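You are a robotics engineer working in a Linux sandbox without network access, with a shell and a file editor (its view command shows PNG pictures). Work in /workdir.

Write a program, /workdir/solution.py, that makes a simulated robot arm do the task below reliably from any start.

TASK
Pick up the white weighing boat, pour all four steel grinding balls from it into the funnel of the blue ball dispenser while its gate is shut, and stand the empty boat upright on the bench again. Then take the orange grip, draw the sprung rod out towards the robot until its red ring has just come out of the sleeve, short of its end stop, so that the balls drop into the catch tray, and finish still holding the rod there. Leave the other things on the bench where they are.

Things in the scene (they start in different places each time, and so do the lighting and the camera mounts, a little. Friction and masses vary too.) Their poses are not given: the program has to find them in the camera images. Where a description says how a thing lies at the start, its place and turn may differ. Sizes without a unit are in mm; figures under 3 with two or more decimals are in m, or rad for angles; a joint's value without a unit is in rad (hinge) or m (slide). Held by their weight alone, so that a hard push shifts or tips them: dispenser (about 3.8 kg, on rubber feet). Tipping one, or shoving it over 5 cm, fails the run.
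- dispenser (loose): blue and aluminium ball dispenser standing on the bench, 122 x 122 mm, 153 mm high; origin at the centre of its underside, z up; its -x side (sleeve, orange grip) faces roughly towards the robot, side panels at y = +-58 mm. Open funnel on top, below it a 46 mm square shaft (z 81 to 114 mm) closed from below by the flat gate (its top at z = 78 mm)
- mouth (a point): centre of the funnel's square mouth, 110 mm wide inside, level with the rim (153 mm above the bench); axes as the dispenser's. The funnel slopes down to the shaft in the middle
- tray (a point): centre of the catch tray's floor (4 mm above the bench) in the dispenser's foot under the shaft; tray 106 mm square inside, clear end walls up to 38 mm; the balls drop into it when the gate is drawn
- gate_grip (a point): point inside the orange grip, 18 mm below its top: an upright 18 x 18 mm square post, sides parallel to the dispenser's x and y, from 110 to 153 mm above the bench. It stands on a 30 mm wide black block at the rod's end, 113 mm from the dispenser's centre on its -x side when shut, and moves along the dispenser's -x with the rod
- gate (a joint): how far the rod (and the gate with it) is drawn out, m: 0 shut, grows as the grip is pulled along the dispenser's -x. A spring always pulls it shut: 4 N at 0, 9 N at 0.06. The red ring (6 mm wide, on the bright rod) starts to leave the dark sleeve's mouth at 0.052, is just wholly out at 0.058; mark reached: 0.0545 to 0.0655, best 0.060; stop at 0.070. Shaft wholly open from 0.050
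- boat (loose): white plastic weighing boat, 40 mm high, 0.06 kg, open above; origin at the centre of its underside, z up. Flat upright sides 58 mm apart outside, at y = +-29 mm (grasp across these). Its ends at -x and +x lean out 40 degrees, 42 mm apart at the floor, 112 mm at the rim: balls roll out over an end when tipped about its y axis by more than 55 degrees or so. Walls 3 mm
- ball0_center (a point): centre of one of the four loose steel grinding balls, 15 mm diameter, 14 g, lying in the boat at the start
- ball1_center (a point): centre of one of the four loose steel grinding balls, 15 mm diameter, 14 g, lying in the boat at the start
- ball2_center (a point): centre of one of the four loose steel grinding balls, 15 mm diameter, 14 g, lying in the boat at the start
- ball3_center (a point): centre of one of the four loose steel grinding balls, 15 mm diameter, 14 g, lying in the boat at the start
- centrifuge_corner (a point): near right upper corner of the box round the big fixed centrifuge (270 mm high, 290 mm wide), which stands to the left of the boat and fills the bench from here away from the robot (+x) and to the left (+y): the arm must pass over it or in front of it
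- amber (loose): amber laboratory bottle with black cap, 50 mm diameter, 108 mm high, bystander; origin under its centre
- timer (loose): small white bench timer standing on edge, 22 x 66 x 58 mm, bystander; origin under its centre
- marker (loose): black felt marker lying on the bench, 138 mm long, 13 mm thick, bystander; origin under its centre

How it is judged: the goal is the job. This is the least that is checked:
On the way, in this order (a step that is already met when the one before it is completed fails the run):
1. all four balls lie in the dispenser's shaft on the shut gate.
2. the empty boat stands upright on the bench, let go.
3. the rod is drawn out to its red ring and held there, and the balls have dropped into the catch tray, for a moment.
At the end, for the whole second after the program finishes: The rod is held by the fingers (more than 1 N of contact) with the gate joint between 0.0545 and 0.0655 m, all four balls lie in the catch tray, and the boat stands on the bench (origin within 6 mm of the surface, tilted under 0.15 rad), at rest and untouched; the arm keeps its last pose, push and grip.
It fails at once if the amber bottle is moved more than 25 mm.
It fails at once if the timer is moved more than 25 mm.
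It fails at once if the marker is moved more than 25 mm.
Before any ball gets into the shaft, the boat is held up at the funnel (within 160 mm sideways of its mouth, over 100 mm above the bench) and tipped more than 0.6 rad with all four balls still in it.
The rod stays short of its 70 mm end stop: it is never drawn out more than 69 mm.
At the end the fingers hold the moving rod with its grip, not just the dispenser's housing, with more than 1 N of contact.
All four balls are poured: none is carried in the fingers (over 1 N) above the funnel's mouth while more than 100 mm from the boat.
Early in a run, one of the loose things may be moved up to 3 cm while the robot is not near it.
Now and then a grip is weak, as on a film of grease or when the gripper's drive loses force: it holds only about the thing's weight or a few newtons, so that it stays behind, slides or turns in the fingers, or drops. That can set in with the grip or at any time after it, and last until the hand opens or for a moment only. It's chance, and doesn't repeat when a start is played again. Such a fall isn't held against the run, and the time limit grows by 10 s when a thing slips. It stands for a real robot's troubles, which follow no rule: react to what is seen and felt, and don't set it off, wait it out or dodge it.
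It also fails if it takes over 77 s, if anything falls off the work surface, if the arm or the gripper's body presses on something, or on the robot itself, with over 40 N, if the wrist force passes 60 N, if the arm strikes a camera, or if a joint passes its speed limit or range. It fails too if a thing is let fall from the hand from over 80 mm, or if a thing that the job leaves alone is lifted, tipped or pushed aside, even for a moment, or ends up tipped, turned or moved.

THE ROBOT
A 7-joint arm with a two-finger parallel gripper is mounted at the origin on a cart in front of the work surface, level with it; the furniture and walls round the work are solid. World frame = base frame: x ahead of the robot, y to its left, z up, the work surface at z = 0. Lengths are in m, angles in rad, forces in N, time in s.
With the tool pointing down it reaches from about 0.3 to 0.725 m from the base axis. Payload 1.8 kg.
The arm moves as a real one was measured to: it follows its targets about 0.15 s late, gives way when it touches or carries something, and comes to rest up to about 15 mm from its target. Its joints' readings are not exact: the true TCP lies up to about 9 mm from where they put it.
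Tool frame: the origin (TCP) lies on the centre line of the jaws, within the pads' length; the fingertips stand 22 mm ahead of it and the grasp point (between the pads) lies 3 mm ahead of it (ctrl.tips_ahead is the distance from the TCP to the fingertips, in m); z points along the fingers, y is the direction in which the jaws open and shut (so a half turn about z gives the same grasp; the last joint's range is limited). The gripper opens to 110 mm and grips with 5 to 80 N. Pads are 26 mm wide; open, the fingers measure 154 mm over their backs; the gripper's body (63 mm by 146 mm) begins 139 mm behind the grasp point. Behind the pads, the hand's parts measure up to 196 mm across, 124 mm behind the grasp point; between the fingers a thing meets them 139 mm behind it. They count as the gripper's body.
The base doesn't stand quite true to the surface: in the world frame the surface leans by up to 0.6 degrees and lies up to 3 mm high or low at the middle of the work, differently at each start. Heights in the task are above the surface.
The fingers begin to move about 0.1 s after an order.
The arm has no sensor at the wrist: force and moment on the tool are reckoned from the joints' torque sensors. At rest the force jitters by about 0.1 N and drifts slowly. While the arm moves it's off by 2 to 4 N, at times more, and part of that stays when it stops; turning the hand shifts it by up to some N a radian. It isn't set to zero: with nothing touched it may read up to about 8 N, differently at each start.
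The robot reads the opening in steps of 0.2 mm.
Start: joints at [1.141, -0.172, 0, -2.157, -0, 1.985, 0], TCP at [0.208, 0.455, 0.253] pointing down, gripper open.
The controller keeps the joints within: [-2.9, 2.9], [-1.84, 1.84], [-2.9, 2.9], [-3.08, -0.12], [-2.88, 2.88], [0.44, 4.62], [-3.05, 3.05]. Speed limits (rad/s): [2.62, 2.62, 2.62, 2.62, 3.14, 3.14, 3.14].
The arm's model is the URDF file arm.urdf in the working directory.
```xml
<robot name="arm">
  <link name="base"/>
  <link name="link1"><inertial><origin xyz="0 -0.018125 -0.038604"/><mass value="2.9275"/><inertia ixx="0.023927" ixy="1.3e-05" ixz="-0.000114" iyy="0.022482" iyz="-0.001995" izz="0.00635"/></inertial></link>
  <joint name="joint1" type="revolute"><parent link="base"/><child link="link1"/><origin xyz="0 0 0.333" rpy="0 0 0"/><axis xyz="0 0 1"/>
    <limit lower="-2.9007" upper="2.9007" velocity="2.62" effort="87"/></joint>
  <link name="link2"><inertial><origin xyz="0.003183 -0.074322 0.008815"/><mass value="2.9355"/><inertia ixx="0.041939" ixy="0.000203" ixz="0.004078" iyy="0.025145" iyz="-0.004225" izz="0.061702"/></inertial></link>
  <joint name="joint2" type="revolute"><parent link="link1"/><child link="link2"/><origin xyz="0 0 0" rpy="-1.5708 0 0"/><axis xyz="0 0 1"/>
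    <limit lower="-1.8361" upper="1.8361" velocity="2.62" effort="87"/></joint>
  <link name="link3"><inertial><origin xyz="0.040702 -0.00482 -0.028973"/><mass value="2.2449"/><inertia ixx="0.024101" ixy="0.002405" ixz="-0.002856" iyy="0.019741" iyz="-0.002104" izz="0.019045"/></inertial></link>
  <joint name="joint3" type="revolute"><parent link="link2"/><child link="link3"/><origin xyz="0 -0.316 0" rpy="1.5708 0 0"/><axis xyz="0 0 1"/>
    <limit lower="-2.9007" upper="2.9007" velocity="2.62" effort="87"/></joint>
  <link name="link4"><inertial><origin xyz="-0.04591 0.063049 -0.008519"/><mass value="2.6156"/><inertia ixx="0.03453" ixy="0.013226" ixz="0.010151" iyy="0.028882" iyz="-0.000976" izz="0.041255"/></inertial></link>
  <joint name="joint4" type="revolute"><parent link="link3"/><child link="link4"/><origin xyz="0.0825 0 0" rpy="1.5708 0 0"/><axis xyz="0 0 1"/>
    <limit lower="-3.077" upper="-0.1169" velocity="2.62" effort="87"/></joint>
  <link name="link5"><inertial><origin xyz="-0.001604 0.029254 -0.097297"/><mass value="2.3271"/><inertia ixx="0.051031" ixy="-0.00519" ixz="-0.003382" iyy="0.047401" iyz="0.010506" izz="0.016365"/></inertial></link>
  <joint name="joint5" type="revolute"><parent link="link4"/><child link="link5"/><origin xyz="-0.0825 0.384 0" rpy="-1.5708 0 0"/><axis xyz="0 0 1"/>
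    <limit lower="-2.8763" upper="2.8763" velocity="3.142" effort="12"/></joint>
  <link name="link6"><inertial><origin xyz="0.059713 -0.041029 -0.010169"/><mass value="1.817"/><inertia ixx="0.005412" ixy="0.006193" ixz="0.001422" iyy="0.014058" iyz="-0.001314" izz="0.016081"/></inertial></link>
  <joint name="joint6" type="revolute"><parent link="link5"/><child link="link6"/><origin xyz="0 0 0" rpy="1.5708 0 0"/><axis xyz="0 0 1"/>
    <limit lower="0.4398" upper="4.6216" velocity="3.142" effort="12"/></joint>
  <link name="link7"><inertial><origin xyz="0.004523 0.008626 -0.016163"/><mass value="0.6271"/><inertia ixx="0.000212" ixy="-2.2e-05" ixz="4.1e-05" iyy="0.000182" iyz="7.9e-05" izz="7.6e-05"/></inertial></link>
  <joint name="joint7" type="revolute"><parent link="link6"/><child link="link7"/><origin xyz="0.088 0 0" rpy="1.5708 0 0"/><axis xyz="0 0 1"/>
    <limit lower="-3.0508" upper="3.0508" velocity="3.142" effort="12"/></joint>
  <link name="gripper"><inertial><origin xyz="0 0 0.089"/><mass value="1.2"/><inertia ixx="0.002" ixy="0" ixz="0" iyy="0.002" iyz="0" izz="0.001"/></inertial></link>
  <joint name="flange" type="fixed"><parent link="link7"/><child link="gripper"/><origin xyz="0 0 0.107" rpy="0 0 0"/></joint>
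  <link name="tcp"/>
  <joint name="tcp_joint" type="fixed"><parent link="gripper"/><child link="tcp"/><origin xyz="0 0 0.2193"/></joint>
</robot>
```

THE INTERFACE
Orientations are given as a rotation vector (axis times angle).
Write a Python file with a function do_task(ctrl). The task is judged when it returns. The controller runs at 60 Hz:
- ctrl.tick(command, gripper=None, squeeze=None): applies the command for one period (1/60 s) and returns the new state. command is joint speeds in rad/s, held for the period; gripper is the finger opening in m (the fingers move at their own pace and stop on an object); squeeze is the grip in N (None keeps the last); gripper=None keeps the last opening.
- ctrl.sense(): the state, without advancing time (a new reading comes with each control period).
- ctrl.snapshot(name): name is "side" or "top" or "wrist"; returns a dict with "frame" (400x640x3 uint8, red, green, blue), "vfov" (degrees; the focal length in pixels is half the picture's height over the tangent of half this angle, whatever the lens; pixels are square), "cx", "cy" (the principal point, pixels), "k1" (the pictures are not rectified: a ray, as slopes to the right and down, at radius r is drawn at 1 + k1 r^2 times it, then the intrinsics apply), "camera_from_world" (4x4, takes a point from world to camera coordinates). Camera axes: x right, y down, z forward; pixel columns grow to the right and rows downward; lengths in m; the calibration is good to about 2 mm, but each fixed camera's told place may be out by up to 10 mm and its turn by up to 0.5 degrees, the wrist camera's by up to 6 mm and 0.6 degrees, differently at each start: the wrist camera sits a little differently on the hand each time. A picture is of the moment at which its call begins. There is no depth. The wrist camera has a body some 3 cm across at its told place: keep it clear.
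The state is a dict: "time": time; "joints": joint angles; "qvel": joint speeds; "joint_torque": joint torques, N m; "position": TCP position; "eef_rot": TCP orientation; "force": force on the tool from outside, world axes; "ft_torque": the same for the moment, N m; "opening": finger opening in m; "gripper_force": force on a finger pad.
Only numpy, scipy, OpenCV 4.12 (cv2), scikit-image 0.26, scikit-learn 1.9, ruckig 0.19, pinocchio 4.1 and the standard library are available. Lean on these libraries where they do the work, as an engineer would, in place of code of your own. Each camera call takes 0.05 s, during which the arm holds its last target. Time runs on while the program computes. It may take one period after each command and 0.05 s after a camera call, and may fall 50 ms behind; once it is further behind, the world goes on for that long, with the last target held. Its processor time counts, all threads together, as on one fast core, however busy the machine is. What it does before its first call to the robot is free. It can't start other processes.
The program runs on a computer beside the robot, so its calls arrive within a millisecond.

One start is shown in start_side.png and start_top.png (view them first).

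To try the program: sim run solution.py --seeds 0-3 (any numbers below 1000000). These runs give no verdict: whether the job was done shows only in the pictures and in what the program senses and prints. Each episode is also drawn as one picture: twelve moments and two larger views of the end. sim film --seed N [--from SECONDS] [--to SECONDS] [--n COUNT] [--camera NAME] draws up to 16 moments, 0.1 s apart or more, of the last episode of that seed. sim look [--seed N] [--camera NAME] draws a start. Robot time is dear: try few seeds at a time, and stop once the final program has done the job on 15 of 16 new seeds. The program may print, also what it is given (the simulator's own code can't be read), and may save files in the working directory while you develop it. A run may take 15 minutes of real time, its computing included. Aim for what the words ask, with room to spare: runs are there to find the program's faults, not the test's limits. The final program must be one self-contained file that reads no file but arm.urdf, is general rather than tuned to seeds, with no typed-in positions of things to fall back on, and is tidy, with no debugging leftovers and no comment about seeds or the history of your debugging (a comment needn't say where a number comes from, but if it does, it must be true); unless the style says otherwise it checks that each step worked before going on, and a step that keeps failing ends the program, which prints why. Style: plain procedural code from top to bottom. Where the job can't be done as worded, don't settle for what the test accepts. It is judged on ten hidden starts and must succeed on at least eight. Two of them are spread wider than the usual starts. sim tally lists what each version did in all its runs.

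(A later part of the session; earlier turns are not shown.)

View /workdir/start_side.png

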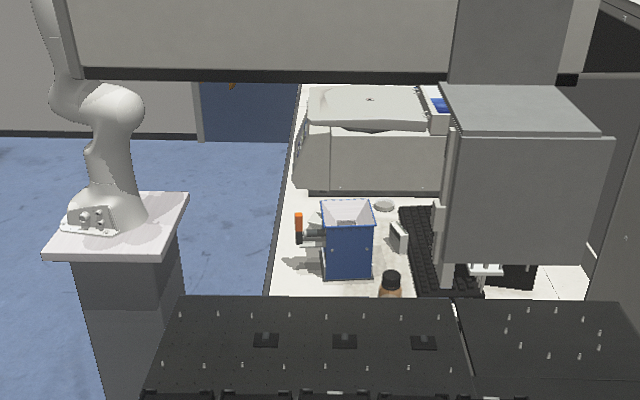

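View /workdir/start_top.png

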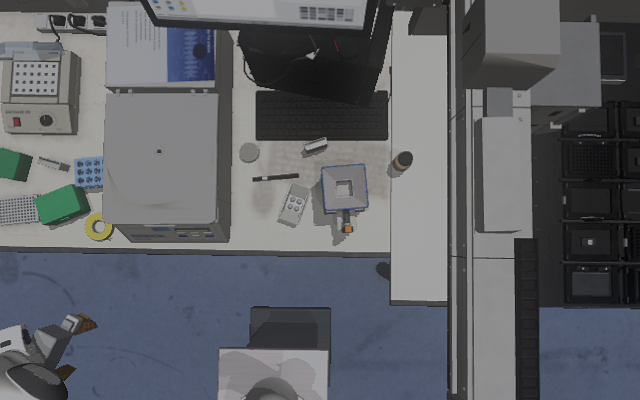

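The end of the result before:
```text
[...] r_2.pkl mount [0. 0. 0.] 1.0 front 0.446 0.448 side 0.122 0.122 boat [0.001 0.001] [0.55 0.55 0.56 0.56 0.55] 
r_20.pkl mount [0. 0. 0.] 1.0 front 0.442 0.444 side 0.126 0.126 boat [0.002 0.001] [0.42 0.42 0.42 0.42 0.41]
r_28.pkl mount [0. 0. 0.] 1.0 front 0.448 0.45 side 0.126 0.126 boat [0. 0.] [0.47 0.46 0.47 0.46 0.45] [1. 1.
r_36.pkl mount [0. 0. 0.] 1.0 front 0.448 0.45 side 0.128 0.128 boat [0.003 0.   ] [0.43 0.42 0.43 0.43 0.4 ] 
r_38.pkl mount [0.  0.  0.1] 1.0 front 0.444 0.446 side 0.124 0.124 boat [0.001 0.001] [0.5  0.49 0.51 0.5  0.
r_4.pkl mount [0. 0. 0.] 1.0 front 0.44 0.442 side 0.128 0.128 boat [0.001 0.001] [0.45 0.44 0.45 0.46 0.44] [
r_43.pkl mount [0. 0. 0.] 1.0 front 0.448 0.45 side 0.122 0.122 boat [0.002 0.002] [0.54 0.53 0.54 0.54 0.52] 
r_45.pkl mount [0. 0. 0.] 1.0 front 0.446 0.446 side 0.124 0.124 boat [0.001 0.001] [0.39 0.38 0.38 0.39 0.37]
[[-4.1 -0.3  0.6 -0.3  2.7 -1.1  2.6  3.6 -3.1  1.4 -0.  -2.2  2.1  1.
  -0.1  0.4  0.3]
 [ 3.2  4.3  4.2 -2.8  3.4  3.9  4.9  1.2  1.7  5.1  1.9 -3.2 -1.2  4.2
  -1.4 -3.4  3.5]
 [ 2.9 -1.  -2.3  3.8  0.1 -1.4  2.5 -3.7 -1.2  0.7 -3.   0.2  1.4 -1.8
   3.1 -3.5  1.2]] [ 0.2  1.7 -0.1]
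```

```bash
cd /workdir; cat parts/d_plan.py; awk 'length>120{print FILENAME": "FNR": "length}' parts/[a-e]*.py; wc -l solution.py
```

```bash
cd /workdir; cat parts/e_task.py; sed -n '/^# ---.*motion/,$p' parts/c_motion.py
```

```text
# ---------------------------------------------------------------- planning

HOVER_HEIGHT, POST_APPROACH_HEIGHT = 0.215, 0.192
RELEASE_OPENING, PINCH_OPENING, POST_OPENING = 0.08, 0.026, 0.05
GATE_GOAL = 0.060
READY_TILT, POUR_TILT = np.radians(35), np.radians(74)
STEEPEST_LEAN = np.radians(88)
STRAIGHT_WRIST = 2.9  # from about this angle of joint 6, the axes of joints 5 and 7 line up
BOAT_MIDDLE = np.array([0.0, 0.0, 0.025])
GRIPPING_FINGERS = hand_points(BOAT_WIDTH, body=False)
BOAT_POINTS = BOAT["edges"][::2, :3]


def grasp_options(boat):
    """Tool poses across the boat's flat sides, each with its jaw opening and a cost for being awkward."""
    options = []
    for flip, pitch, roll, along, opening in itertools.product(
            (0, np.pi), np.radians(np.arange(-40, 41, 10)), np.radians([0, -5, 5, -10, 10]),
            (0, -0.01, 0.01), (0.086, 0.076, 0.070)):
        play = (opening - BOAT_WIDTH - 0.025 * abs(roll)) / 2
        if play < 0.004:
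            continue
        T = hand_pose((0, 0, 0), flip, pitch, roll)
        tips = apply(T, rectangle(PAD_HALF_WIDTH, opening / 2, TIPS_AHEAD))
        rise = 0.008 - tips[:, 2].min()
        pad = apply(T, [0, 0, 0.008])
        offset = [along - pad[0], -T[1, 2] * (BOAT_MIDDLE[2] - rise) / T[2, 2], rise]
        cost = (0.05 * abs(roll) + 0.008 * abs(abs(pitch) - 0.35) + 0.3 * abs(along) + 0.6 * max(0, 0.012 - play))
        options.append((boat @ shifted(T, offset), opening, cost))
    return options


def in_hand(T, boat):
    """The boat's pose in the tool frame once the jaws have squared it up, its x axis along the tool's."""
    local = inv(T) @ boat
    up = local[:3, 2]
    held = pose((0, 0, 0), pitch=np.arctan2(-up[0], -up[2])) @ pose(roll=np.pi)
    middle = apply(local, BOAT_MIDDLE) * (1, 0, 1)
    return shifted(held, middle - apply(held, BOAT_MIDDLE))


def pour_pose(scene, held, way, tipped):
    """Tool pose with the boat tipped over one end, that end just above the funnel and short of its centre."""
    yaw, end = way
    boat = pose(yaw=yaw, pitch=end * tipped)
    lip = apply(boat, [end * BOAT_LIP, 0, BOAT_HEIGHT])
    lowest = apply(boat, np.r_[BOAT_CORNERS, apply(inv(held), GRIPPING_FINGERS)])[:, 2].min()
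    place = apply(scene["dispenser"], [0, 0, RIM_HEIGHT]) - end * 0.016 * np.array([np.cos(yaw), np.sin(yaw), 0])
    gap = np.interp(tipped, [READY_TILT, 0.8], [0.024, 0.015])
    return shifted(boat, place - [lip[0], lip[1], lowest - gap]) @ inv(held)


def pour_waypoints(scene, held, way, start, stop):
    return [pour_pose(scene, held, way, tipped) for tipped in np.linspace(start, stop, 5)[1:]]


def plan_pour(scene, held, q, least):
    """The way to pour (the boat's yaw, and which end) that keeps the least clearance with little strain; or None."""
    ways = list(itertools.product(np.radians(np.arange(-165, 166, 15)), (-1, 1)))
    ready, last = (np.array([pour_pose(scene, held, way, tipped) for way in ways]) for tipped in (READY_TILT, POUR_TILT))
    wrists = [T[:, :3, 3] - 0.36 * T[:, :3, 2] for T in (ready, last)]
    room = np.min([distances(wrist, fixed_boxes(scene)) - 0.06 for wrist in wrists], 0)
    lean = np.arccos(-last[:, 2, 2])
    possible = (lean < STEEPEST_LEAN - 4 * least) & (room > least) & (clearances(last, hand_points(BOAT_WIDTH), all_boxes(scene)) > 0.008)
    costs = (lean + 10 * np.maximum(0, 0.08 - room) + 0.25 * np.abs([way[0] - heading(tool_at(q)) for way in ways])
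             + 5 * np.abs(np.hypot(*wrists[1][:, :2].T) - 0.43) + 10 * np.maximum(0, np.hypot(*wrists[0][:, :2].T) - 0.62))
    for i in [i for i in np.argsort(costs) if possible[i]][:12]:
        there = route(q, ready[i], scene, BOAT_WIDTH, least)
        path = None if there is None else joint_path(there[-1], pour_waypoints(scene, held, ways[i], READY_TILT, POUR_TILT))
        if (path is not None and path[:, 5].max() < STRAIGHT_WRIST - 5 * least
                and path_clearance(path, scene, BOAT_WIDTH) > least):
            return ways[i]
    return None


def plan_grasp(scene, q, turning_cost):
    """Tool pose, opening and clearance of the roomiest grasp that the arm can reach and pour from; or None."""
    options = grasp_options(scene["boat"])
    poses, openings, costs = (np.array(column) for column in zip(*options))
    room = np.zeros(len(options))
    for opening in set(openings):
        room[openings == opening] = clearances(poses[openings == opening], hand_points(opening), all_boxes(scene))
    now = tool_at(q)
    costs += turning_cost * np.array([difference(T, now)[1] for T in poses])
    costs += 0.1 * np.maximum(0, np.hypot(*(poses[:, :2, 3] - 0.33 * poses[:, :2, 2]).T) - 0.62)
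    costs -= np.minimum(room, 0.018) + np.minimum(room, 0.006)
    best_of_kind = {}
    for i in np.argsort(costs):
        best_of_kind.setdefault(tuple(np.round(poses[i, :3, 0], 1)), i)
    for pour_clearance, i in itertools.product((0.03, 0.012), best_of_kind.values()):
        there = route(q, at_height(poses[i], HOVER_HEIGHT), scene, openings[i], least=0.006)
        down = None if there is None else joint_path(there[-1], [poses[i]])
        if (down is not None and path_clearance(down, scene, openings[i]) > min(0.004, room[i] - 0.002)
                and plan_pour(scene, in_hand(poses[i], scene["boat"]), there[-1], pour_clearance)):
            return poses[i], openings[i], room[i]
    return None


def plan_drag(scene, q):
    """For a boat that stands too close to something: a pinch on one of its side walls, and a shift to a roomier place."""
    boat, boxes = scene["boat"], all_boxes(scene)
    shifts = [np.array([r * np.cos(a), r * np.sin(a), 0]) for r in (0.02, 0.035, 0.05, 0.08, 0.12)
              for a in np.arange(12) * np.pi / 6]
    turns = list(itertools.product((0, np.pi), (0, -0.35, 0.35)))
    pinches = [boat @ hand_pose((0, side * 0.0275, 0.033 + 0.01 * abs(pitch)), flip, pitch, roll) @ pose((0, 0, -0.013))
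               for flip, pitch in turns for side in (-1, 1) for roll in (0, -0.15, 0.15)]
    costs = [0.002 * difference(T, tool_at(q))[1] + 0.04 * abs(T[2, 1]) for T in pinches]
    grasps = [boat @ hand_pose((0, 0, 0.032), flip, pitch) for flip, pitch in turns]
    tightest = min(0.008, clearances([boat], BOAT_POINTS, boxes)[0] - 0.001)
    options = []
    for shift in shifts:
        steps = [shift * part for part in (0, 0.33, 0.67, 1)]
        if (not min(0, scene["front"] + 0.04 - boat[0, 3]) - 0.001 < shift[0] < max(0.001, scene["front"] + 0.19 - boat[0, 3])
                or clearances([shifted(boat, step) for step in steps], BOAT_POINTS, boxes).min() < tightest):
            continue
        gain = min(0.02, clearances([shifted(T, shift) for T in grasps], hand_points(0.08), boxes).max())
        if gain < 0.008:
            continue
        room = clearances([shifted(T, step) for T in pinches for step in steps], hand_points(PINCH_OPENING), boxes)
        options += [(gain + min(r, 0.015) - 0.1 * np.linalg.norm(shift) - cost, T, shift)
                    for T, cost, r in zip(pinches, costs, room.reshape(-1, len(steps)).min(1)) if r > 0.005]
    for _, pinch, shift in sorted(options, key=lambda option: -option[0])[:20]:
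        there = route(q, at_height(pinch, HOVER_HEIGHT), scene, PINCH_OPENING, least=0.006)
        down = None if there is None else joint_path(there[-1], [pinch, shifted(pinch, shift)])
        if down is not None and path_clearance(down, scene, PINCH_OPENING) > 0.004:
            return pinch, shift
    return None


def plan_set_down(scene, held, q):
    """Tool pose that stands the boat on free bench, at or near the place it came from."""
    boat = scene["boat"]
    now = heading(tool_at(q))
    yaws = (heading(boat) + np.arange(12) * np.pi / 6 + np.pi) % (2 * np.pi) - np.pi
    shifts = np.arange(-0.15, 0.121, 0.03)
    options = [(pose(boat[:3, 3] + (x, y, 0), yaw) @ inv(held), 0.1 * np.hypot(x, y) + 0.005 * abs(yaw - now))
               for x, y, yaw in itertools.product(shifts, -shifts, yaws)
               if scene["front"] + 0.045 < boat[0, 3] + x < max(boat[0, 3] - abs(y) + 0.001, scene["front"] + 0.19)]
    poses, costs = (np.array(column) for column in zip(*options))
    room = clearances(poses, np.r_[hand_points(RELEASE_OPENING)[::2], apply(held, BOAT_POINTS[::2])], all_boxes(scene))
    for i in np.argsort(costs - np.minimum(room, 0.022))[:30]:
        there = route(q, carried(poses[i], held, scene), scene, BOAT_WIDTH)
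        down = None if there is None else joint_path(there[-1], [poses[i]])
        if room[i] > 0.004 and down is not None and path_clearance(down, scene, RELEASE_OPENING) > 0.008:
            return poses[i]
    raise StepFailed("there is no room to set the boat down")


def carried(T, held, scene):
    """T raised until the boat passes over the dispenser."""
    return shifted(T, UP * (scene["dispenser"][2, 3] + RIM_HEIGHT + 0.026 - apply(T @ held, BOAT_CORNERS)[:, 2].min()))


def plan_lift(scene, held, T):
    """A place beside T from which the boat can rise straight up, as it may lie under the rod."""
    shifts = np.array([(0, 0, 0)] + [(r * np.cos(a), r * np.sin(a), 0) for r in (0.015, 0.03, 0.045)
                                     for a in np.arange(12) * np.pi / 6])
    poses = [shifted(T, shift) for shift in shifts]
    room = clearances(poses, np.r_[hand_points(BOAT_WIDTH), apply(held, BOAT_POINTS)], all_boxes(scene))
    return poses[np.argmax(np.minimum(room, 0.012) - 0.1 * np.linalg.norm(shifts, axis=1))]


def plan_funnel_look(arm, scene, held, way):
    """A pose near the pouring pose from which the funnel shows above the boat in the wrist picture."""
    for tipped in (READY_TILT, READY_TILT / 2, 0):
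        T = pour_pose(scene, held, way, tipped)
        camera = T @ arm["camera"]
        sight = camera[:3, :3] @ [0, -0.33, 1]
        mouth = apply(scene["dispenser"], [0, 0, RIM_HEIGHT])
        shift = mouth - camera[:3, 3] - sight * (mouth[2] - camera[2, 3]) / sight[2]
        if route(joints(arm), shifted(T, shift), scene, BOAT_WIDTH) is not None:
            return shifted(T, shift)
    return pour_pose(scene, held, way, READY_TILT)


def plan_shaft_look(arm, scene, offset):
    """A pose with the camera over the shaft, offset along the dispenser's x axis."""
    for pitch, yaw in itertools.product((-0.35, -0.6), (0, -0.5, -1.0, -1.5)):
        T = hand_pose((0, 0, HOVER_HEIGHT - 0.01), yaw, pitch)
        T = scene["dispenser"] @ shifted(T, [offset, 0, 0] - (T @ arm["camera"])[:3, 3] * (1, 1, 0))
        if route(joints(arm), T, scene, arm["state"]["opening"]) is not None:
            return T
    raise StepFailed("the camera cannot be brought over the shaft")


def plan_post_grasp(scene, q):
    """The tool's pose on the post, in the dispenser's frame, leaning so that the whole pull is within reach."""
    dispenser = scene["dispenser"]
    for least, pitch in itertools.product((0.012, -0.005), (-0.35, -0.2, -0.5, -0.05, -0.65, 0.1)):
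        grasp = hand_pose((POST_X - 0.001, 0, 0.141), 0, pitch)
        there = route(q, dispenser @ at_height(grasp, POST_APPROACH_HEIGHT), scene, POST_OPENING, least)
        path = None if there is None else joint_path(
            there[-1], [dispenser @ grasp, dispenser @ shifted(grasp, (-GATE_GOAL - 0.005, 0, 0))])
        if path is not None and path_clearance(path, scene, POST_OPENING) > least:
            return grasp
    raise StepFailed("the orange grip is out of reach")


parts/b_vision.py: 236: 121
parts/d_plan.py: 60: 121
parts/d_plan.py: 64: 138
parts/d_plan.py: 66: 123
parts/d_plan.py: 69: 124
parts/d_plan.py: 100: 122
parts/d_plan.py: 113: 126
parts/e_task.py: 61: 121
parts/e_task.py: 191: 122
parts/e_task.py: 243: 128
1326 solution.py
```

```text
# ---------------------------------------------------------------- the job

BOAT_SQUEEZE, POST_SQUEEZE = 30.0, 50.0
BOAT_SUPPORT = 0.28
ATTEMPTS = 4


def report(arm, message):
    print(f"{arm['state']['time']:5.1f} s  {message}")


def survey(arm):
    """Find everything from above the bench's front edge; returns the scene."""
    scene = {"dispenser": find_dispenser(make_view(arm["ctrl"].snapshot("top")))}
    lookout = hand_pose((0.41, np.clip(scene["dispenser"][1, 3] + 0.11, -0.16, -0.06), 0.36), 0, -0.42)
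    follow(arm, np.linspace(joints(arm), solve_joints(lookout, joints(arm)), 20), speed=0.8, tolerance=0.008)
    for _ in range(ATTEMPTS):
        view = wrist_view(arm)
        if refit_dispenser(scene, view, finger_silhouette(view)):
            scene["colour"], scene["front"] = find_bench(view, scene)
            scene["side"] = find_centrifuge(view, scene)
            if scene["side"] is not None:
                scene["boat"], support = find_upright(BOAT, view, on_bench(scene, 0.012), 10)
                if support > BOAT_SUPPORT:
                    scene["bystanders"] = find_bystanders(view, scene)
                    return scene
        aside = np.sign(scene["dispenser"][1, 3] + 0.09 - tool(arm)[1, 3])
        move(arm, shifted(tool(arm), (0.01, 0.06 * aside, 0)))
    raise StepFailed("the dispenser, the centrifuge or the boat is not to be seen")


def look_at_boat(arm, scene, reach):
    """Update the standing boat, sought within reach of its last place, and its neighbours; returns success."""
    view = wrist_view(arm)
    refit_dispenser(scene, view, finger_silhouette(view))
    side = find_centrifuge(view, scene)
    if side is not None and abs(side - scene["side"]) < 0.02:
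        scene["side"] = side
    boat, support = find_upright(BOAT, view, on_bench(scene, 0.005) & (map_distance(scene["boat"], (0, 0)) < reach), 6)
    if support > BOAT_SUPPORT:
        scene["boat"] = boat
        scene["bystanders"] = renew(scene["bystanders"], find_bystanders(view, scene))
    return support > BOAT_SUPPORT


def find_boat_again(arm, scene):
    """After the boat has been let go: make sure that it stands upright, and find where."""
    if look_at_boat(arm, scene, 0.07):
        return
    for x in (0.02, -0.04):
        travel(arm, hand_pose((scene["front"] + x, np.clip(scene["boat"][1, 3], -0.16, -0.04), 0.33), 0, -0.42), scene)
        if look_at_boat(arm, scene, 0.5):
            return
    raise StepFailed("the boat does not stand upright on the bench")


def check_grip(arm, grip):
    """Look at the boat in the jaws and update the grip's record; returns whether the boat has stayed put."""
    view = wrist_view(arm)
    expected = view["tool"] @ grip["held"]
    boat, support = fit(BOAT, expected, view, (0.002, 0.001, 0.002, 0.01, 0.04, 0.01), (3, 1.6, 1.6, 0.9, 0.9, 0.9), 160)
    if support < 0.75 * grip["support"]:
        pivot = view["tool"] @ pose((0, 0, 0.008))
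        starts = [shifted(pivot @ pose(pitch=turn) @ inv(pivot) @ expected, -sunk * UP)
                  for turn in (0, -0.25, 0.25, -0.5, 0.5, -0.8, 0.8) for sunk in (0.003, 0.017)]
        rough = best_of(fit(BOAT, start, view, (0.005, 0.001, 0.005, 0, 0.1, 0), (6, 3, 3, 1.6, 1.6), 130)
                        for start in starts)[0]
        boat, support = best_of([(boat, support), fit(BOAT, rough, view, (0.002, 0.001, 0.002, 0.01, 0.04, 0.01))])
    grip["checked"] = arm["state"]["time"]
    if support > 0.2:
        grip["held"] = inv(view["tool"]) @ boat
    change = inv(grip["first"]) @ grip["held"]
    slid = np.linalg.norm((apply(change, BOAT_MIDDLE) - BOAT_MIDDLE)[[0, 2]])
    grip["slipped"] |= slid > 0.006 or abs(np.arctan2(change[2, 0], change[0, 0])) > 0.13
    return not grip["slipped"] and not boat_is_gone(arm)


def boat_is_gone(arm):
    return arm["state"]["opening"] < BOAT_WIDTH - 0.008


def feel_grip(arm, grip):
    """Squeeze harder when the grip weakens or has slipped; returns whether the boat is gone."""
    force = arm["state"]["gripper_force"]
    grip["slipped"] |= boat_is_gone(arm) or force < 0.4 * BOAT_SQUEEZE
    if grip["slipped"] or force < 0.8 * BOAT_SQUEEZE:
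        arm["squeeze"] = 2 * BOAT_SQUEEZE
    return boat_is_gone(arm)


def watch_grip(arm, grip):
    """Feel the grip, and look at it now and then; returns whether the boat has slipped."""
    feel_grip(arm, grip)
    if not grip["slipped"] and arm["state"]["time"] > grip["checked"] + 0.6:
        check_grip(arm, grip)
    return grip["slipped"]


def let_go(arm, opening):
    set_fingers(arm, opening)
    move(arm, shifted(tool(arm), 0.04 * UP), speed=0.12, tolerance=0.008)
    move(arm, at_height(tool(arm), max(HOVER_HEIGHT, tool(arm)[2, 3] + 0.001)), speed=0.3, tolerance=0.008)


def descend_on_boat(arm, scene, grasp, opening):
    """Go down to a grasp from above, correcting it by a last look; returns whether nothing was in the way."""
    wait(arm, 0.25 if opening < arm["state"]["opening"] - 0.02 else DT, opening)
    hover = at_height(grasp, HOVER_HEIGHT - 0.015)
    distance, angle = difference(tool(arm), hover)
    if distance > 0.03 or angle > 0.05:
        travel(arm, hover, scene, tolerance=0.006)
    if not move(arm, hover, shifted(grasp, 0.05 * UP), speed=0.22, tolerance=0.003, force_limit=15):
        return False
    boat, support = fit(BOAT, scene["boat"], wrist_view(arm), (0.003, 0.003, 0.003, 0, 0, 0.02))
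    if support > BOAT_SUPPORT:
        grasp = boat @ inv(scene["boat"]) @ grasp
        scene["boat"] = boat
    move(arm, shifted(grasp, 0.041 * UP), grasp, speed=0.08, tolerance=0.002, force_limit=10)
    return difference(tool(arm), grasp)[0] < 0.008


def drag_boat(arm, scene, pinch, shift):
    """Slide the boat along the bench by one of its side walls."""
    if descend_on_boat(arm, scene, pinch, PINCH_OPENING):
        set_fingers(arm, 0.0, 15.0)
        move(arm, shifted(tool(arm), shift + 0.001 * UP), speed=0.07, force_limit=10)
        scene["boat"] = shifted(scene["boat"], shift)
    let_go(arm, PINCH_OPENING)
    wait(arm, 0.3, 0.07)


def hover_over_boat(arm, scene):
    """Go to where the boat would be taken from, and look at it from there."""
    plan = plan_grasp(scene, joints(arm), 0.002) or plan_drag(scene, joints(arm))
    if plan is None:
        raise StepFailed("the boat is out of reach")
    wait(arm, 0.2, 0.086)
    travel(arm, at_height(plan[0], HOVER_HEIGHT), scene, tolerance=0.006)
    find_boat_again(arm, scene)


def make_room(arm, scene):
    """A grasp and its opening, after dragging the boat clear if it stands too close to something."""
    plan = plan_grasp(scene, joints(arm), 0.01)
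    drag = plan_drag(scene, joints(arm)) if plan is None or plan[2] < 0.007 else None
    if drag is not None:
        report(arm, "dragging the boat to where there is room to grasp it")
        drag_boat(arm, scene, *drag)
        find_boat_again(arm, scene)
        plan = plan_grasp(scene, joints(arm), 0.01)
    if plan is None or plan[2] < -0.002:
        raise StepFailed("there is no room to grasp the boat")
    return plan[:2]


def pick_boat(arm, scene):
    """Grasp the boat and raise it a little; returns the grip's record, or None with the hand free again."""
    grasp, opening = make_room(arm, scene)
    if descend_on_boat(arm, scene, grasp, opening):
        set_fingers(arm, BOAT_WIDTH - 0.018, BOAT_SQUEEZE)
        view = wrist_view(arm)
        standing = scene["boat"] @ pose(yaw=np.pi * (scene["boat"][:3, 0] @ grasp[:3, 0] < 0))
        boat, support = best_of(fit(BOAT, start, view, (0.003, 0.002, 0.003, 0.04, 0.04, 0.01))
                                for start in (view["tool"] @ in_hand(view["tool"], standing), standing))
        held = inv(view["tool"]) @ boat
        grip = {"held": held, "first": held, "support": support, "slipped": False, "checked": 0.0}
        if abs(arm["state"]["opening"] - BOAT_WIDTH) < 0.005 and support > 0.2:
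            move(arm, shifted(tool(arm), 0.016 * UP), speed=0.08)
            if check_grip(arm, grip):
                return grip
            move(arm, shifted(tool(arm), -UP * max(0.001, boat_altitude(arm, scene, grip))), speed=0.06, force_limit=6)
    let_go(arm, opening)
    find_boat_again(arm, scene)
    return None


def boat_altitude(arm, scene, grip):
    """Height of the held boat's lowest corner above the bench."""
    return apply(tool(arm) @ grip["held"], BOAT_CORNERS)[:, 2].min() - scene["boat"][2, 3]


def carry_to_funnel(arm, scene, grip):
    """Bring the boat, partly tipped, to the funnel, taking a close look at it; returns the way to pour, or None."""
    options = {"interrupt": partial(watch_grip, arm, grip), "speed": 0.25, "turn_rate": 1.6}
    clear = plan_lift(scene, grip["held"], tool(arm))
    if difference(clear, tool(arm))[0] > 0.001 and not move(arm, clear, **options):
        return None
    if not move(arm, carried(clear, grip["held"], scene), tolerance=0.008, **options):
        return None
    way = plan_pour(scene, grip["held"], joints(arm), 0.025) or plan_pour(scene, grip["held"], joints(arm), 0.0)
    if way is None or not travel(arm, plan_funnel_look(arm, scene, grip["held"], way), scene, tolerance=0.008, **options):
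        return None
    view = wrist_view(arm)
    refit_dispenser(scene, view, finger_silhouette(view) | silhouette(view, view["tool"] @ grip["held"], BOAT_CORNERS))
    return way if move(arm, pour_pose(scene, grip["held"], way, READY_TILT), **options) else None


def pour(arm, scene, grip, way):
    """Tip the boat until it is empty, and back; returns whether it was seen empty.

    After a slip the pour is finished from where the boat then sits in the jaws.
    """
    def tip_to(tipped, **options):
        now = tilt(tool(arm) @ grip["held"])
        path = joint_path(joints(arm), pour_waypoints(scene, grip["held"], way, now, tipped))
        return path is not None and follow(arm, path, tolerance=0.008, **options)

    gone = partial(feel_grip, arm, grip)
    emptied, last_tilt = False, POUR_TILT
    for _ in range(ATTEMPTS - 1):
        lean = np.pi - tilt(pour_pose(scene, grip["held"], way, READY_TILT))
        reached = tip_to(min(last_tilt, READY_TILT + STEEPEST_LEAN - lean), turn_rate=0.55,
                         interrupt=gone if grip["slipped"] else partial(watch_grip, arm, grip))
        wait(arm, 0.3 if reached else DT)
        check_grip(arm, grip)
        if gone():
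            return False
        view = wrist_view(arm)
        boat = view["tool"] @ grip["held"]
        emptied = reached and tilt(boat) > POUR_TILT - 0.2 and balls_in_boat(view, boat) == 0
        if emptied:
            break
        last_tilt += 0.12 * reached
    tip_to(READY_TILT, turn_rate=1.4, interrupt=gone)
    return emptied


def set_down(arm, scene, grip):
    """Stand the boat on the bench, allowing for how it has turned in the jaws, and let go."""
    gone = partial(feel_grip, arm, grip)
    if grip["slipped"]:
        check_grip(arm, grip)
    if not gone():
        place = plan_set_down(scene, grip["held"], joints(arm))
        stand = place @ grip["held"]
        if boat_altitude(arm, scene, grip) < RIM_HEIGHT - 0.02 and not over_funnel(arm, scene):
            stand = pose([*(tool(arm) @ grip["held"])[:2, 3], stand[2, 3]], heading(tool(arm)))
        else:
            travel(arm, carried(place, grip["held"], scene), scene, speed=0.3, tolerance=0.008, interrupt=gone)
        for height, speed, force_limit in ((0.015, 0.25, 12), (-0.004, 0.04, 5)):
            check_grip(arm, grip)
            if not gone():
                move(arm, shifted(stand, height * UP) @ inv(grip["held"]), speed=speed, force_limit=force_limit, interrupt=gone)
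        scene["boat"] = stand
    if gone():
        report(arm, "the boat has dropped from the jaws")
    let_go(arm, RELEASE_OPENING)
    find_boat_again(arm, scene)


def over_funnel(arm, scene):
    return tool(arm)[2, 3] > RIM_HEIGHT and np.linalg.norm((tool(arm) - scene["dispenser"])[:2, 3]) < 0.12


def count_poured_balls(arm, scene):
    most = 0
    for offset in (-0.01, 0.015, -0.035):
        travel(arm, plan_shaft_look(arm, scene, offset), scene, tolerance=0.006)
        view = wrist_view(arm)
        refit_dispenser(scene, view, finger_silhouette(view))
        most = max(most, balls_in_shaft(view, scene["dispenser"], 0.32))
        if most == BALL_COUNT:
            break
    return most


def load_dispenser(arm, scene):
    """Pour the balls into the shaft and stand the boat down again, grasping afresh after a slip."""
    hover_over_boat(arm, scene)
    for _ in range(ATTEMPTS):
        grip = pick_boat(arm, scene)
        if grip is None:
            report(arm, "the boat did not come up with the hand")
            continue
        way = carry_to_funnel(arm, scene, grip)
        emptied = way is not None and pour(arm, scene, grip, way)
        if grip["slipped"]:
            report(arm, "the boat slipped")
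        set_down(arm, scene, grip)
        if emptied or balls_in_boat(wrist_view(arm), scene["boat"]) == 0:
            count = count_poured_balls(arm, scene)
            if count == BALL_COUNT:
                report(arm, "four balls are in the shaft and the boat stands on the bench")
                return
            if emptied:
                raise StepFailed(f"the boat is empty, but only {count} balls are in the shaft")
            hover_over_boat(arm, scene)
    raise StepFailed("the balls could not be poured")


def grasp_post(arm, scene):
    """Close the jaws on the orange post; returns whether it is between them."""
    grasp = plan_post_grasp(scene, joints(arm))
    wait(arm, DT, POST_OPENING)
    travel(arm, scene["dispenser"] @ at_height(grasp, POST_APPROACH_HEIGHT), scene)
    view = wrist_view(arm)
    refit_dispenser(scene, view, finger_silhouette(view))
    grasp = scene["dispenser"] @ grasp
    if not move(arm, shifted(grasp, 0.045 * UP), grasp, speed=0.12, tolerance=0.0015, force_limit=12):
        return False
    set_fingers(arm, 0.0, POST_SQUEEZE)
    return abs(arm["state"]["opening"] - POST_WIDTH) < 0.005


def pull_rod(arm, scene):
    """Draw the grasped rod to its mark; returns whether it stays there. If not, it is eased back."""
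    def lost():
        return arm["state"]["opening"] < POST_WIDTH - 0.007

    dispenser = scene["dispenser"]
    outwards = -dispenser[:3, 0]
    start = tool(arm)
    shut = post_and_rim(wrist_view(arm), dispenser)
    if shut is None:
        return False
    gate, pull = 0.0, GATE_GOAL + 0.001
    for _ in range(ATTEMPTS):
        move(arm, shifted(tool(arm), pull * outwards), speed=0.045, tolerance=0.001, interrupt=lost, guide=outwards)
        wait(arm, 0.4)
        view = wrist_view(arm)
        seen = post_and_rim(view, dispenser)
        if lost() or seen is None:
            return False
        post_moved, rim_moved = np.subtract(shut, seen)
        gate = post_moved - rim_moved
        slip = (view["tool"] - start)[:3, 3] @ outwards - post_moved
        if slip > 0.004 or arm["state"]["gripper_force"] < 0.6 * POST_SQUEEZE:
            break
        if abs(gate - GATE_GOAL) < 0.0015 and red_ring_length(view, dispenser) > 0.004:
            report(arm, f"the rod is held {1000 * gate:.1f} mm out, with its red ring showing")
            return True
        pull = GATE_GOAL - gate
    move(arm, shifted(tool(arm), -max(gate - 0.004, 0.001) * outwards), speed=0.08, interrupt=lost, guide=outwards)
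    return False


def open_gate(arm, scene):
    for _ in range(ATTEMPTS):
        if grasp_post(arm, scene) and pull_rod(arm, scene):
            if balls_in_shaft(wrist_view(arm), scene["dispenser"], 0.5):
                raise StepFailed("the gate is open, but a ball still shows in the shaft")
            return
        report(arm, "the grip on the rod did not hold")
        set_fingers(arm, POST_OPENING)
        move(arm, at_height(tool(arm), POST_APPROACH_HEIGHT), speed=0.2, tolerance=0.008)
    raise StepFailed("the rod could not be held at its mark")


def do_task(ctrl):
    try:
        arm = connect(ctrl)
        scene = survey(arm)
        load_dispenser(arm, scene)
        open_gate(arm, scene)
    except StepFailed as failure:
        print(f"stopped: {failure}")
# ---------------------------------------------------------------- motion

# The arm acts as if drawn to its target by springs, in the joints and at the flange, against dry friction.
JOINT_STIFFNESS = np.array([37.0, 47.0, 61.0, 20.0, 36.0, 28.0, 11.0])
FLANGE_STIFFNESS = np.array([680.0, 680.0, 680.0, 16.0, 16.0, 16.0])
FRICTION = np.array([0.83, 1.38, 0.87, 0.70, 0.86, 0.79, 0.35])
LAG_TICKS = 11
TRIM_RATE, TRIM_LIMIT, ERROR_GAIN = 2.5, 0.09, 0.6
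FINGER_SPEED = 0.07
JOINT_SPEED = np.array([1.4, 1.4, 1.4, 1.4, 1.8, 1.8, 2.1])


def connect(ctrl):
    """The record of the arm that all motions share: its state, its orders and its camera's mount."""
    state = ctrl.sense()
    shot = ctrl.snapshot("wrist")
    return {"ctrl": ctrl, "state": state, "target": np.array(state["joints"]), "squeeze": None,
            "mount": mount_correction(shot, state), "camera": inv(shot["camera_from_world"] @ tool_pose(state))}


def joints(arm):
    return np.array(arm["state"]["joints"])


def tool(arm):
    return tool_pose(arm["state"])


def wrist_view(arm):
    state = arm["state"] = arm["ctrl"].sense()
    view = make_view(arm["ctrl"].snapshot("wrist"), arm["mount"])
    view.update(tool=tool_pose(state), opening=state["opening"])
    return view


def wait(arm, seconds, opening=None):
    for _ in range(max(1, round(seconds / DT))):
        arm["state"] = arm["ctrl"].tick(np.zeros(7), opening, arm["squeeze"])


def set_fingers(arm, opening, squeeze=None):
    """Move the fingers gently to an opening, or on to a thing, and wait until they have stopped."""
    arm["squeeze"] = squeeze
    start = arm["state"]["opening"]
    for ordered in np.linspace(start, opening, 2 + int(abs(opening - start) / (FINGER_SPEED * DT))):
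        wait(arm, DT, ordered)
        if opening < start and arm["state"]["gripper_force"] > 5:
            break
    wait(arm, 0.2, opening)


def stiffness(q):
    jacobian = pin.computeFrameJacobian(ROBOT, DATA, q, FLANGE, pin.LOCAL_WORLD_ALIGNED)
    return np.diag(JOINT_STIFFNESS) + jacobian.T * FLANGE_STIFFNESS @ jacobian


def timed(path, speed, turn_rate):
    """The joint path sampled once a period, starting and ending at rest."""
    tools = [tool_at(q) for q in path]
    steps = np.array([difference(A, B) for A, B in zip(tools, tools[1:])]) / (speed, turn_rate)
    steps = np.maximum(steps.max(1), (np.abs(np.diff(path, axis=0)) / JOINT_SPEED).max(1))
    progress = np.r_[0, np.cumsum(steps + 1e-6)]
    ticks = int(max(0.25, 1.57 * progress[-1], 1.2 * np.sqrt(progress[-1])) / DT)
    timing = progress[-1] * (1 - np.cos(np.linspace(0, np.pi, ticks))) / 2
    samples = np.array([np.interp(timing, progress, column) for column in path.T]).T
    return gaussian_filter1d(np.pad(samples, ((5, 5), (0, 0)), "edge"), 3, axis=0, mode="nearest")


def follow(arm, path, speed=0.35, turn_rate=2.0, tolerance=0.004, force_limit=25.0, interrupt=None, guide=None):
    """Run along a joint path, making up for the arm's friction and sag, and settle at its end.

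    speed and turn_rate are the tool's peak rates. Returns False if it stopped early, because the force
    changed by more than force_limit or because interrupt() said so. If the tool is guided in a direction,
    errors are corrected only by a force in that direction, so that it does not fight the guide.
    """
    references = timed(path, speed, turn_rate)
    travels = np.diff(references, axis=0, append=references[-1:])
    goal = tool_at(path[-1])
    friction = np.clip(stiffness(path[0]) @ (arm["target"] - path[0]), -FRICTION, FRICTION)
    trim = arm["target"] - path[0] - np.linalg.solve(stiffness(path[0]), friction)
    history = deque([path[0]], LAG_TICKS)
    rest_force, clock = np.array(arm["state"]["force"]), arm["state"]["time"]
    for tick in range(len(references) + LAG_TICKS + 50):
        i = min(tick, len(references) - 1)
        error = history[0] - joints(arm)
        if guide is not None:
            lever = guide @ pin.computeFrameJacobian(ROBOT, DATA, references[i], TCP, pin.LOCAL_WORLD_ALIGNED)[:3]
            give = np.linalg.solve(stiffness(references[i]), lever)
            error = give * (lever @ error) / (lever @ give)
        friction += (FRICTION * np.sign(travels[i]) - friction) * np.minimum(np.abs(travels[i]) / 0.002, 0.3)
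        trim = np.clip(trim + TRIM_RATE * DT * np.clip(error, -0.02, 0.02), -TRIM_LIMIT, TRIM_LIMIT)
        target = references[i] + np.linalg.solve(stiffness(references[i]), friction) + trim + ERROR_GAIN * error
        command = np.clip((target - arm["target"]) / DT, -1.15 * JOINT_SPEED, 1.15 * JOINT_SPEED)
        arm["target"] = arm["target"] + command * DT
        arm["state"] = arm["ctrl"].tick(command, None, arm["squeeze"])
        history.extend([references[i]] * max(1, int((arm["state"]["time"] - clock) / DT + 0.1)))
        clock = arm["state"]["time"]
        if np.linalg.norm(arm["state"]["force"] - rest_force) > force_limit or (interrupt and interrupt()):
            wait(arm, 0.2)
            return False
        if tick >= len(references) + LAG_TICKS - 4:
            distance, angle = difference(tool(arm), goal)
            if guide is not None:
                distance, angle = abs((tool(arm) - goal)[:3, 3] @ guide), 0
            if distance < tolerance and angle < 10 * tolerance and np.abs(arm["state"]["qvel"]).max() < 15 * tolerance:
                break
    return True


def move(arm, *waypoints, **options):
    path = joint_path(joints(arm), list(waypoints))
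    if path is None:
        raise StepFailed(f"the arm cannot reach {np.round(waypoints[-1][:3, 3], 3)}")
    return follow(arm, path, **options)


def travel(arm, goal, scene, **options):
    for least in (0.006, -0.008):
        path = route(joints(arm), goal, scene, arm["state"]["opening"], least)
        if path is not None:
            return follow(arm, path, **options)
    raise StepFailed(f"there is no clear way to {np.round(goal[:3, 3], 3)}")
```

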